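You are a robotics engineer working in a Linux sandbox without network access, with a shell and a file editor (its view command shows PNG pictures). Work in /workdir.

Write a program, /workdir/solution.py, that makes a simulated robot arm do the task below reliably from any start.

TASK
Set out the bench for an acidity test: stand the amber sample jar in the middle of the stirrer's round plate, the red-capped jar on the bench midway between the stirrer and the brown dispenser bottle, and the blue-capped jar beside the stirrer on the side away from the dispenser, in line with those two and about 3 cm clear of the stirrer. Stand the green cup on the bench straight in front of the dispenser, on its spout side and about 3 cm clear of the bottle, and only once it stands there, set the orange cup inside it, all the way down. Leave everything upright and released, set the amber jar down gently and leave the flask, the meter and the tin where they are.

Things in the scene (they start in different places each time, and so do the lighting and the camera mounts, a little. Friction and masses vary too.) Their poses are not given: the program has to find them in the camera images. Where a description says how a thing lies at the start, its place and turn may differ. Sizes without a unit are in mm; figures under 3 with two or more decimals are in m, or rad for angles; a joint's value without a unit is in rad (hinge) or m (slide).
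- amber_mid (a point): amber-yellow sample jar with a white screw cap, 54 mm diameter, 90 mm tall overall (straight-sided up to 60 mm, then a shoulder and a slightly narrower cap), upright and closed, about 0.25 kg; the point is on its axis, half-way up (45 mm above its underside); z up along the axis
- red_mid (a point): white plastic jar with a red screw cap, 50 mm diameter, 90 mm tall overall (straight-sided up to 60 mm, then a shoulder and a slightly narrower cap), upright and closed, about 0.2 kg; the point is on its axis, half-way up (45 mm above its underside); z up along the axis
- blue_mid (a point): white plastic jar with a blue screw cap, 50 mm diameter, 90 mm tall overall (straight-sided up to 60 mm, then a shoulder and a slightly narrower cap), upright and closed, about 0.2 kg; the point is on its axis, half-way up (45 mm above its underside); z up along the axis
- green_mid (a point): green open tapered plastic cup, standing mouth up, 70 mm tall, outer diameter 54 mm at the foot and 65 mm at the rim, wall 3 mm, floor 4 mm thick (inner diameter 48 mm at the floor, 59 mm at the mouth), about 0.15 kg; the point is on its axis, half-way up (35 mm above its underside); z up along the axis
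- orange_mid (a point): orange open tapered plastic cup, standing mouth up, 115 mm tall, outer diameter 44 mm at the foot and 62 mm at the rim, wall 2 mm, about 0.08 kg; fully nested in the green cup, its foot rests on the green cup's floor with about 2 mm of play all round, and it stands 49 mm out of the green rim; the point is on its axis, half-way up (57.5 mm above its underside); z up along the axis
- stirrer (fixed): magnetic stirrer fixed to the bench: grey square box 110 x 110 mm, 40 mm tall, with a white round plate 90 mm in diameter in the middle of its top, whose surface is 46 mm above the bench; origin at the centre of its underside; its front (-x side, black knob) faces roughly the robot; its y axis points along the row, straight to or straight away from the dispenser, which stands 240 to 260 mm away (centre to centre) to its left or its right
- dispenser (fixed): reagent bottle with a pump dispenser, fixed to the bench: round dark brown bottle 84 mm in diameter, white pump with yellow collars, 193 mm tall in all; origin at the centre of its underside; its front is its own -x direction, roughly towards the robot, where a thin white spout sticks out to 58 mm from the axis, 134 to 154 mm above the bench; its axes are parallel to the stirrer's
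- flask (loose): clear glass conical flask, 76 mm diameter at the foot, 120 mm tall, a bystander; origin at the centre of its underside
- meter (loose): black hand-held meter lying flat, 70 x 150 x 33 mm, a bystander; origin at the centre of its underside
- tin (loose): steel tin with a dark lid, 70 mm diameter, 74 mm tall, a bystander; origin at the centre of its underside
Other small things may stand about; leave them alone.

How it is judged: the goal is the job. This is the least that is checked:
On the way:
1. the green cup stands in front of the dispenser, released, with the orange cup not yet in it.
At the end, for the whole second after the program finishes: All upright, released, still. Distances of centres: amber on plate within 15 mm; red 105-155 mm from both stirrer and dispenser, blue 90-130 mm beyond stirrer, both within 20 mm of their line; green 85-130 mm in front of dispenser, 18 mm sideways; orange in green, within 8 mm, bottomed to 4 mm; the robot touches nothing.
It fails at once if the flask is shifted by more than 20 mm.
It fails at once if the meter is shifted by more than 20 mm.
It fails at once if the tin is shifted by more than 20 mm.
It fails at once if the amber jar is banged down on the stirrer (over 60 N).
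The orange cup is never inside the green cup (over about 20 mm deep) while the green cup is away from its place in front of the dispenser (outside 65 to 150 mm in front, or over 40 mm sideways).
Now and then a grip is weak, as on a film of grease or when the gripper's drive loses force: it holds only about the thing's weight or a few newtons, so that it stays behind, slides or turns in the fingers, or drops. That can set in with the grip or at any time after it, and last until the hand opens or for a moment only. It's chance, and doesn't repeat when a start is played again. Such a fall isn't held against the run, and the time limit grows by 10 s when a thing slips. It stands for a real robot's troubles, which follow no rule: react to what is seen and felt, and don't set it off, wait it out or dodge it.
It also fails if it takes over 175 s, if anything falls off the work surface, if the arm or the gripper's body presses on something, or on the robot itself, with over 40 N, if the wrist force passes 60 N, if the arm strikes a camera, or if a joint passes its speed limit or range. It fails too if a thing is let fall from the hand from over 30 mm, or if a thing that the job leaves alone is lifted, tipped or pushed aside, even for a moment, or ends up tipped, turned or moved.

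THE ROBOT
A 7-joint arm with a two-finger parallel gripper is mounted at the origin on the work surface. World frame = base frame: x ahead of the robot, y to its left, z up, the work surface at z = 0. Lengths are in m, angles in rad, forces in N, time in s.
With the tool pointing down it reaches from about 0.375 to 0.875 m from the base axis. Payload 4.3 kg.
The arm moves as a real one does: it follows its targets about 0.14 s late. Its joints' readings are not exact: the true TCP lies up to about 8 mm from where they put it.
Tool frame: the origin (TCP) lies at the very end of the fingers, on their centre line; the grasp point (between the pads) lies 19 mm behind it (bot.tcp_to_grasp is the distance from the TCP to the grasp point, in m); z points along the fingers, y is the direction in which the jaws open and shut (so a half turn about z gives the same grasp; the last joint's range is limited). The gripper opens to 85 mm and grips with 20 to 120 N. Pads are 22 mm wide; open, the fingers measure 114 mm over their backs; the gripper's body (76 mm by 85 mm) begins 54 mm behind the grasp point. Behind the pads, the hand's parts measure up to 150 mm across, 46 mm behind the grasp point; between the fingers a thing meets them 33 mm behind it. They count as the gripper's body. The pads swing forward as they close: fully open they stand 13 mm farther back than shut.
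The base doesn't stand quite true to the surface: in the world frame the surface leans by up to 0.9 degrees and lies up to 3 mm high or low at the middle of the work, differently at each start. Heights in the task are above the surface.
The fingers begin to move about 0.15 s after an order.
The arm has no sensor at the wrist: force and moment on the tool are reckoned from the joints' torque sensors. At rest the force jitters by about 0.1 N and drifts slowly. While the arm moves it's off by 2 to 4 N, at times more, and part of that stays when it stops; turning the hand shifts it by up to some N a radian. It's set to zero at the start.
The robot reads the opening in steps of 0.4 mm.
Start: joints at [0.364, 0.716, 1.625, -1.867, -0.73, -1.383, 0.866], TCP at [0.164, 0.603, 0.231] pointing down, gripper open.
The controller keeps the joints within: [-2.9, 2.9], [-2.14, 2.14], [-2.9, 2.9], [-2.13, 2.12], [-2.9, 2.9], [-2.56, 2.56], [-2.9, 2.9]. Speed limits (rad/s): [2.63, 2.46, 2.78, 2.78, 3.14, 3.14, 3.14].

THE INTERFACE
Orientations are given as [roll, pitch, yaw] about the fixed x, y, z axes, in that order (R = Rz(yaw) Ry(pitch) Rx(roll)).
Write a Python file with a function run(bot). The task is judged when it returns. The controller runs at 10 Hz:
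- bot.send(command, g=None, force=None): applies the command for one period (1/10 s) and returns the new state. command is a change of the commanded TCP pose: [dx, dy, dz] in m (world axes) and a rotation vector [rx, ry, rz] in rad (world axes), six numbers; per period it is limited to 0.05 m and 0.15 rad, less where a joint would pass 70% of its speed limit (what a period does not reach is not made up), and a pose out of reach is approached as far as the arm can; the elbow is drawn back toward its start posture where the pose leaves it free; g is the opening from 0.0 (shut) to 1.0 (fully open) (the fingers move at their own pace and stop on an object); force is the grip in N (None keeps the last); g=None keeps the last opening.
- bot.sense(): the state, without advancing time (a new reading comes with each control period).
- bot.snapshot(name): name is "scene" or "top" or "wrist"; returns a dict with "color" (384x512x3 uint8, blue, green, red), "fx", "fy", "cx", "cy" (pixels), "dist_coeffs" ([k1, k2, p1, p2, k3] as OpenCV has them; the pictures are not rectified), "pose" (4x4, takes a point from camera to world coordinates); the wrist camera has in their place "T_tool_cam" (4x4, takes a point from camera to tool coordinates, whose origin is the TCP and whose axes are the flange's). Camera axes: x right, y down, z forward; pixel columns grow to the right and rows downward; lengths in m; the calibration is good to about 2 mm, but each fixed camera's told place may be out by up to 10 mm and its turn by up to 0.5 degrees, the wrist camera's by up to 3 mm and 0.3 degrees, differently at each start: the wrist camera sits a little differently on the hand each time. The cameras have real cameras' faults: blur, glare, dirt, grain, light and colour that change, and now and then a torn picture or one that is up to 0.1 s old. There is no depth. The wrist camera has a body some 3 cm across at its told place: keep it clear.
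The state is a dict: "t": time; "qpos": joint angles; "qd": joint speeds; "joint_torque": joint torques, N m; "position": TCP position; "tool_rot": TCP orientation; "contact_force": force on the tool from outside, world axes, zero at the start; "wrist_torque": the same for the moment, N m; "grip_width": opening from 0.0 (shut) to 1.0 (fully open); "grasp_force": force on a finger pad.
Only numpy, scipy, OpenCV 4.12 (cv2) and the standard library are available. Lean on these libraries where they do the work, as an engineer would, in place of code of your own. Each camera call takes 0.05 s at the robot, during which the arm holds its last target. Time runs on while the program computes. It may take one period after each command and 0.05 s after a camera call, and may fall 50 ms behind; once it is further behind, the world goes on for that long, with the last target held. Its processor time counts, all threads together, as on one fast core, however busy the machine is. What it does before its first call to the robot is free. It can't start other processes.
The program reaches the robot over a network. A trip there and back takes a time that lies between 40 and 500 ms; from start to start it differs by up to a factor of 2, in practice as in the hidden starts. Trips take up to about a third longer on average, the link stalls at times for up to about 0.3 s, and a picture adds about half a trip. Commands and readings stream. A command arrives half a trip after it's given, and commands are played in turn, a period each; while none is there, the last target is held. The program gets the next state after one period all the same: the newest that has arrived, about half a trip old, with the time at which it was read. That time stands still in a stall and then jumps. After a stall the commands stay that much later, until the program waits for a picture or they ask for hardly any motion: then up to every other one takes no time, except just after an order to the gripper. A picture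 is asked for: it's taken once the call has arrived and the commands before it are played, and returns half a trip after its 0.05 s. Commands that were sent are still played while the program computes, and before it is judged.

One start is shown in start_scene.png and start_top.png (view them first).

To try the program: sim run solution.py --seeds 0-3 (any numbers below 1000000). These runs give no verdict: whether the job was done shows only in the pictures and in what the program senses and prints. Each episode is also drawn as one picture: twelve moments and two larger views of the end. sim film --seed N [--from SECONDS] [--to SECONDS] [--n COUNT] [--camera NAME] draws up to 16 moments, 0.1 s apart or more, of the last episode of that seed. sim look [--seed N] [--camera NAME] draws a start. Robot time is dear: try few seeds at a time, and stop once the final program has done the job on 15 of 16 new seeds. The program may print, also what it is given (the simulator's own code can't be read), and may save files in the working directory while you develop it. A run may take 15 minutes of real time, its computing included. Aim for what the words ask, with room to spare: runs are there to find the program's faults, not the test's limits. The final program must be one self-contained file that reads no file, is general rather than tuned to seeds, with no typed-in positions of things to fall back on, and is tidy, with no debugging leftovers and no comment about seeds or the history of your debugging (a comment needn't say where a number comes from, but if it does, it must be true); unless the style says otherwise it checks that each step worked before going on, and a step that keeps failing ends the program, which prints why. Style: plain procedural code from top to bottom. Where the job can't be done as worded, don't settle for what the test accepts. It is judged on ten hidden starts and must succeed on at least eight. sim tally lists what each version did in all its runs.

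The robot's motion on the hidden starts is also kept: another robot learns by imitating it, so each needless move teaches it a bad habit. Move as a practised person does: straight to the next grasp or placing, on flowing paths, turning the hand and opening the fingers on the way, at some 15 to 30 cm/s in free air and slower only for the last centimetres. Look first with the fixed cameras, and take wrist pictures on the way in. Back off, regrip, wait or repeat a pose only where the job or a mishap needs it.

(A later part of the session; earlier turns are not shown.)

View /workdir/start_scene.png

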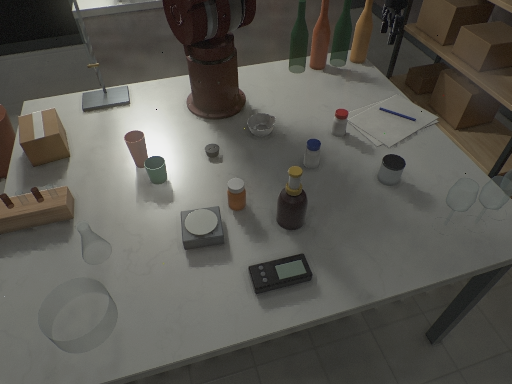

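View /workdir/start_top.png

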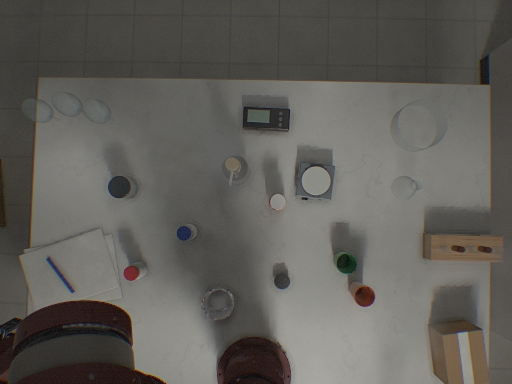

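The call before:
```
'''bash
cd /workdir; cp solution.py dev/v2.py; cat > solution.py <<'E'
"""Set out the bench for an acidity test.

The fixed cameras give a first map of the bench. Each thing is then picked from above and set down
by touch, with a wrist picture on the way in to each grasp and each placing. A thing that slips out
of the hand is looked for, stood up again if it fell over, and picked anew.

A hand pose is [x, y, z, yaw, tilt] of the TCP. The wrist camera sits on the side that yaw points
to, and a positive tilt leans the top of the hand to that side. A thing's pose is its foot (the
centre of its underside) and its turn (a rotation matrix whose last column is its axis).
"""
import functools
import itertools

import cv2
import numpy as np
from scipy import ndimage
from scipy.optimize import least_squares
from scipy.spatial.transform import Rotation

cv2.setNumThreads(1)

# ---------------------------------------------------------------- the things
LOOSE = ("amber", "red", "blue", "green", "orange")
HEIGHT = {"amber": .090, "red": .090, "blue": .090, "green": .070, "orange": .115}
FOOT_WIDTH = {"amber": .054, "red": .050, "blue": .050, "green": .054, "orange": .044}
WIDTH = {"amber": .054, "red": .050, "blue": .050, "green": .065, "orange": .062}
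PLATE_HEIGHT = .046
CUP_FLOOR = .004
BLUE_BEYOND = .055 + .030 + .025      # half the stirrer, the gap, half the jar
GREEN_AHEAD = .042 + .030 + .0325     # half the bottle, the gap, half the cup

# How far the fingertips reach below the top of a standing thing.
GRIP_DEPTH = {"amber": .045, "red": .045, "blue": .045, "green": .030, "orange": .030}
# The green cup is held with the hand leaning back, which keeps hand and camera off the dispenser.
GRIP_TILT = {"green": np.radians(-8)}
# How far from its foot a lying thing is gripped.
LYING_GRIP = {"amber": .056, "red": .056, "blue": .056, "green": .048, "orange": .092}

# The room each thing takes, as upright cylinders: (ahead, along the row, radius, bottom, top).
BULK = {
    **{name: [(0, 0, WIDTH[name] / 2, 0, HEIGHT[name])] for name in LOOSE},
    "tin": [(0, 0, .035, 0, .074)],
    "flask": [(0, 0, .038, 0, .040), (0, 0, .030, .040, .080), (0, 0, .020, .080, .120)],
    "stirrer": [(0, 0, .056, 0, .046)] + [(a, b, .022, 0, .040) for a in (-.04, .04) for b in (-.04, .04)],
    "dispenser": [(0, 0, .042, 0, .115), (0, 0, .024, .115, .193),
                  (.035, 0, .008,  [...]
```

View /tmp/a.png

```text
6984 green 0.65   in hand 3.0 [-0.3  1.   3. ] [ 0.3 -0.6 -0.4] 2.2 0.52
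6984 amber 0.69   in hand 13.0 [ 0.4  0.  13. ] [ 0.4 -0.   1.6] 1.4 0.7
6984 blue 0.68   in hand 8.0 [ 0.2 -0.   8. ] [-2.5  0.3 -0.3] -1.5 0.32
6984 orange 0.71   in hand 0.0 [-0.  1.  0.] [ 2.3 -0.   0.5] 2.6 0.65
6984 red 0.66   in hand 2.0 [0.1 2.  2. ] [-1.3 -0.5 -0.8] -2.2 0.46
1652 green 0.63   in hand 0.0 [0. 1. 0.] [ 1.  -0.1  0.1] 1.6 0.39
1652 amber 0.57   in hand 12.0 [ 0.1  4.  12. ] [-1.7 -2.1  0.5] -3.3 0.3
1652 orange 0.71   in hand -0.0 [-0. -1. -0.] [ 3.4 -0.1 -0.1] 2.0 0.55
8766 blue 0.54   in hand -0.0 [-0.  1. -0.] [-1.3 -0.1 -0.1] -0.4 0.36
8766 amber 0.5   in hand 2.0 [ 0. -1.  2.] [ 0.7 -0.2 -0.6] 0.1 0.4
8766 green 0.55   in hand 0.0 [-0.  1. -0.] [-1.1  0.4 -0.3] -0.9 0.35
8766 red 0.63   in hand 0.0 [ 0.  3. -0.] [-1.3 -0.3 -0.6] -0.6 0.52
8766 orange 0.67   in hand -0.0 [-0. -1.  0.] [ 0.3 -1.  -0.8] 0.2 0.44
0827 amber 0.55   in hand 3.0 [-0.  1.  3.] [ 1.9 -1.5 -0.8] 1.5 0.41
0827 green 0.7   in hand 2.0 [-0.3  1.   2. ] [-6.3 -0.6 -1.2] -4.9 0.35
0827 blue 0.67   in hand 1.0 [0. 0. 1.] [-0.1 -0.3 -0.5] 0.0 0.35
0827 orange 0.71   in hand 3.0 [0. 1. 3.] [ 1.8  0.4 -1.5] 0.8 0.54
0827 red 0.62   in hand 1.0 [-0.  1.  1.] [ 0.1  0.2 -0.8] -0.0 0.43
[0.  0.  0.  0.1 0.  0.  0.1 0.  0.  4. ] 1.58 250.2
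[0.  0.  0.1 0.1 0.  0.  0.1 0.  0.  0. ] 1.12 244.6
[  0.1   0.1   0.1   0.5   0.2   0.2   0.2   4.    4.  332.7] 1.27 249.7
[0.1 0.  0.1 0.5 0.2 0.  0.2 0.  0.  0. ] 0.86 252.8
[0.  0.  0.  0.2 0.1 0.1 0.1 0.  0.  4. ] 0.81 251.4
[0.1 0.  0.  0.1 0.  0.1 0.2 4.  4.  4. ] 1.47 250.3
[0.  0.  0.  0.1 0.  0.1 0.  0.  5.7 0. ] 1.30 241.2
[0.3 0.  0.2 0.7 0.2 0.2 1.  0.  0.  0. ] 1.49 248.0
[0.1 0.  0.  0.2 0.  0.  0.2 0.  5.7 0. ] 1.42 253.8
[0.2 0.1 0.1 0.5 0.5 0.3 0.4 0.  4.  5.7] 1.57 243.3
[0.  0.  0.1 0.2 0.  0.1 0.1 0.  0.  5.7] 1.04 258.6
[0.3 0.  0.2 0.5 0.1 0.2 0.3 0.  0.  5.7] 1.22 240.9
[  0.1   0.1   0.    0.2   0.    0.    0.1   0.  604.7 604.7] 1.38 256.1
[  0.1   0.1   0.2   0.3   0.3   0.5   0.6   0.  439.7 664.8] 1.15 243.2
[   0.1    0.     0.1    0.     0.1    0.1    0.1    4.     0.  1013.2] 1.19 250.7
[0.1 0.  0.1 0.4 0.1 0.  0.2 0.  0.  0. ] 1.60 259.3
[ 0.2  0.   0.9  0.2  0.1  0.4  0.4  0.   5.7 81. ] 0.75 262.2
[  0.    0.    0.    0.1   0.    0.1   0.2   0.    0.  647.1] 0.94 255.0
[0.1 0.  0.1 0.  0.1 0.1 0.1 0.  0.  0. ] 1.27 247.3
[  0.    0.    0.    0.4   0.    0.1   0.1   0.    0.  479.2] 1.35 243.5
```

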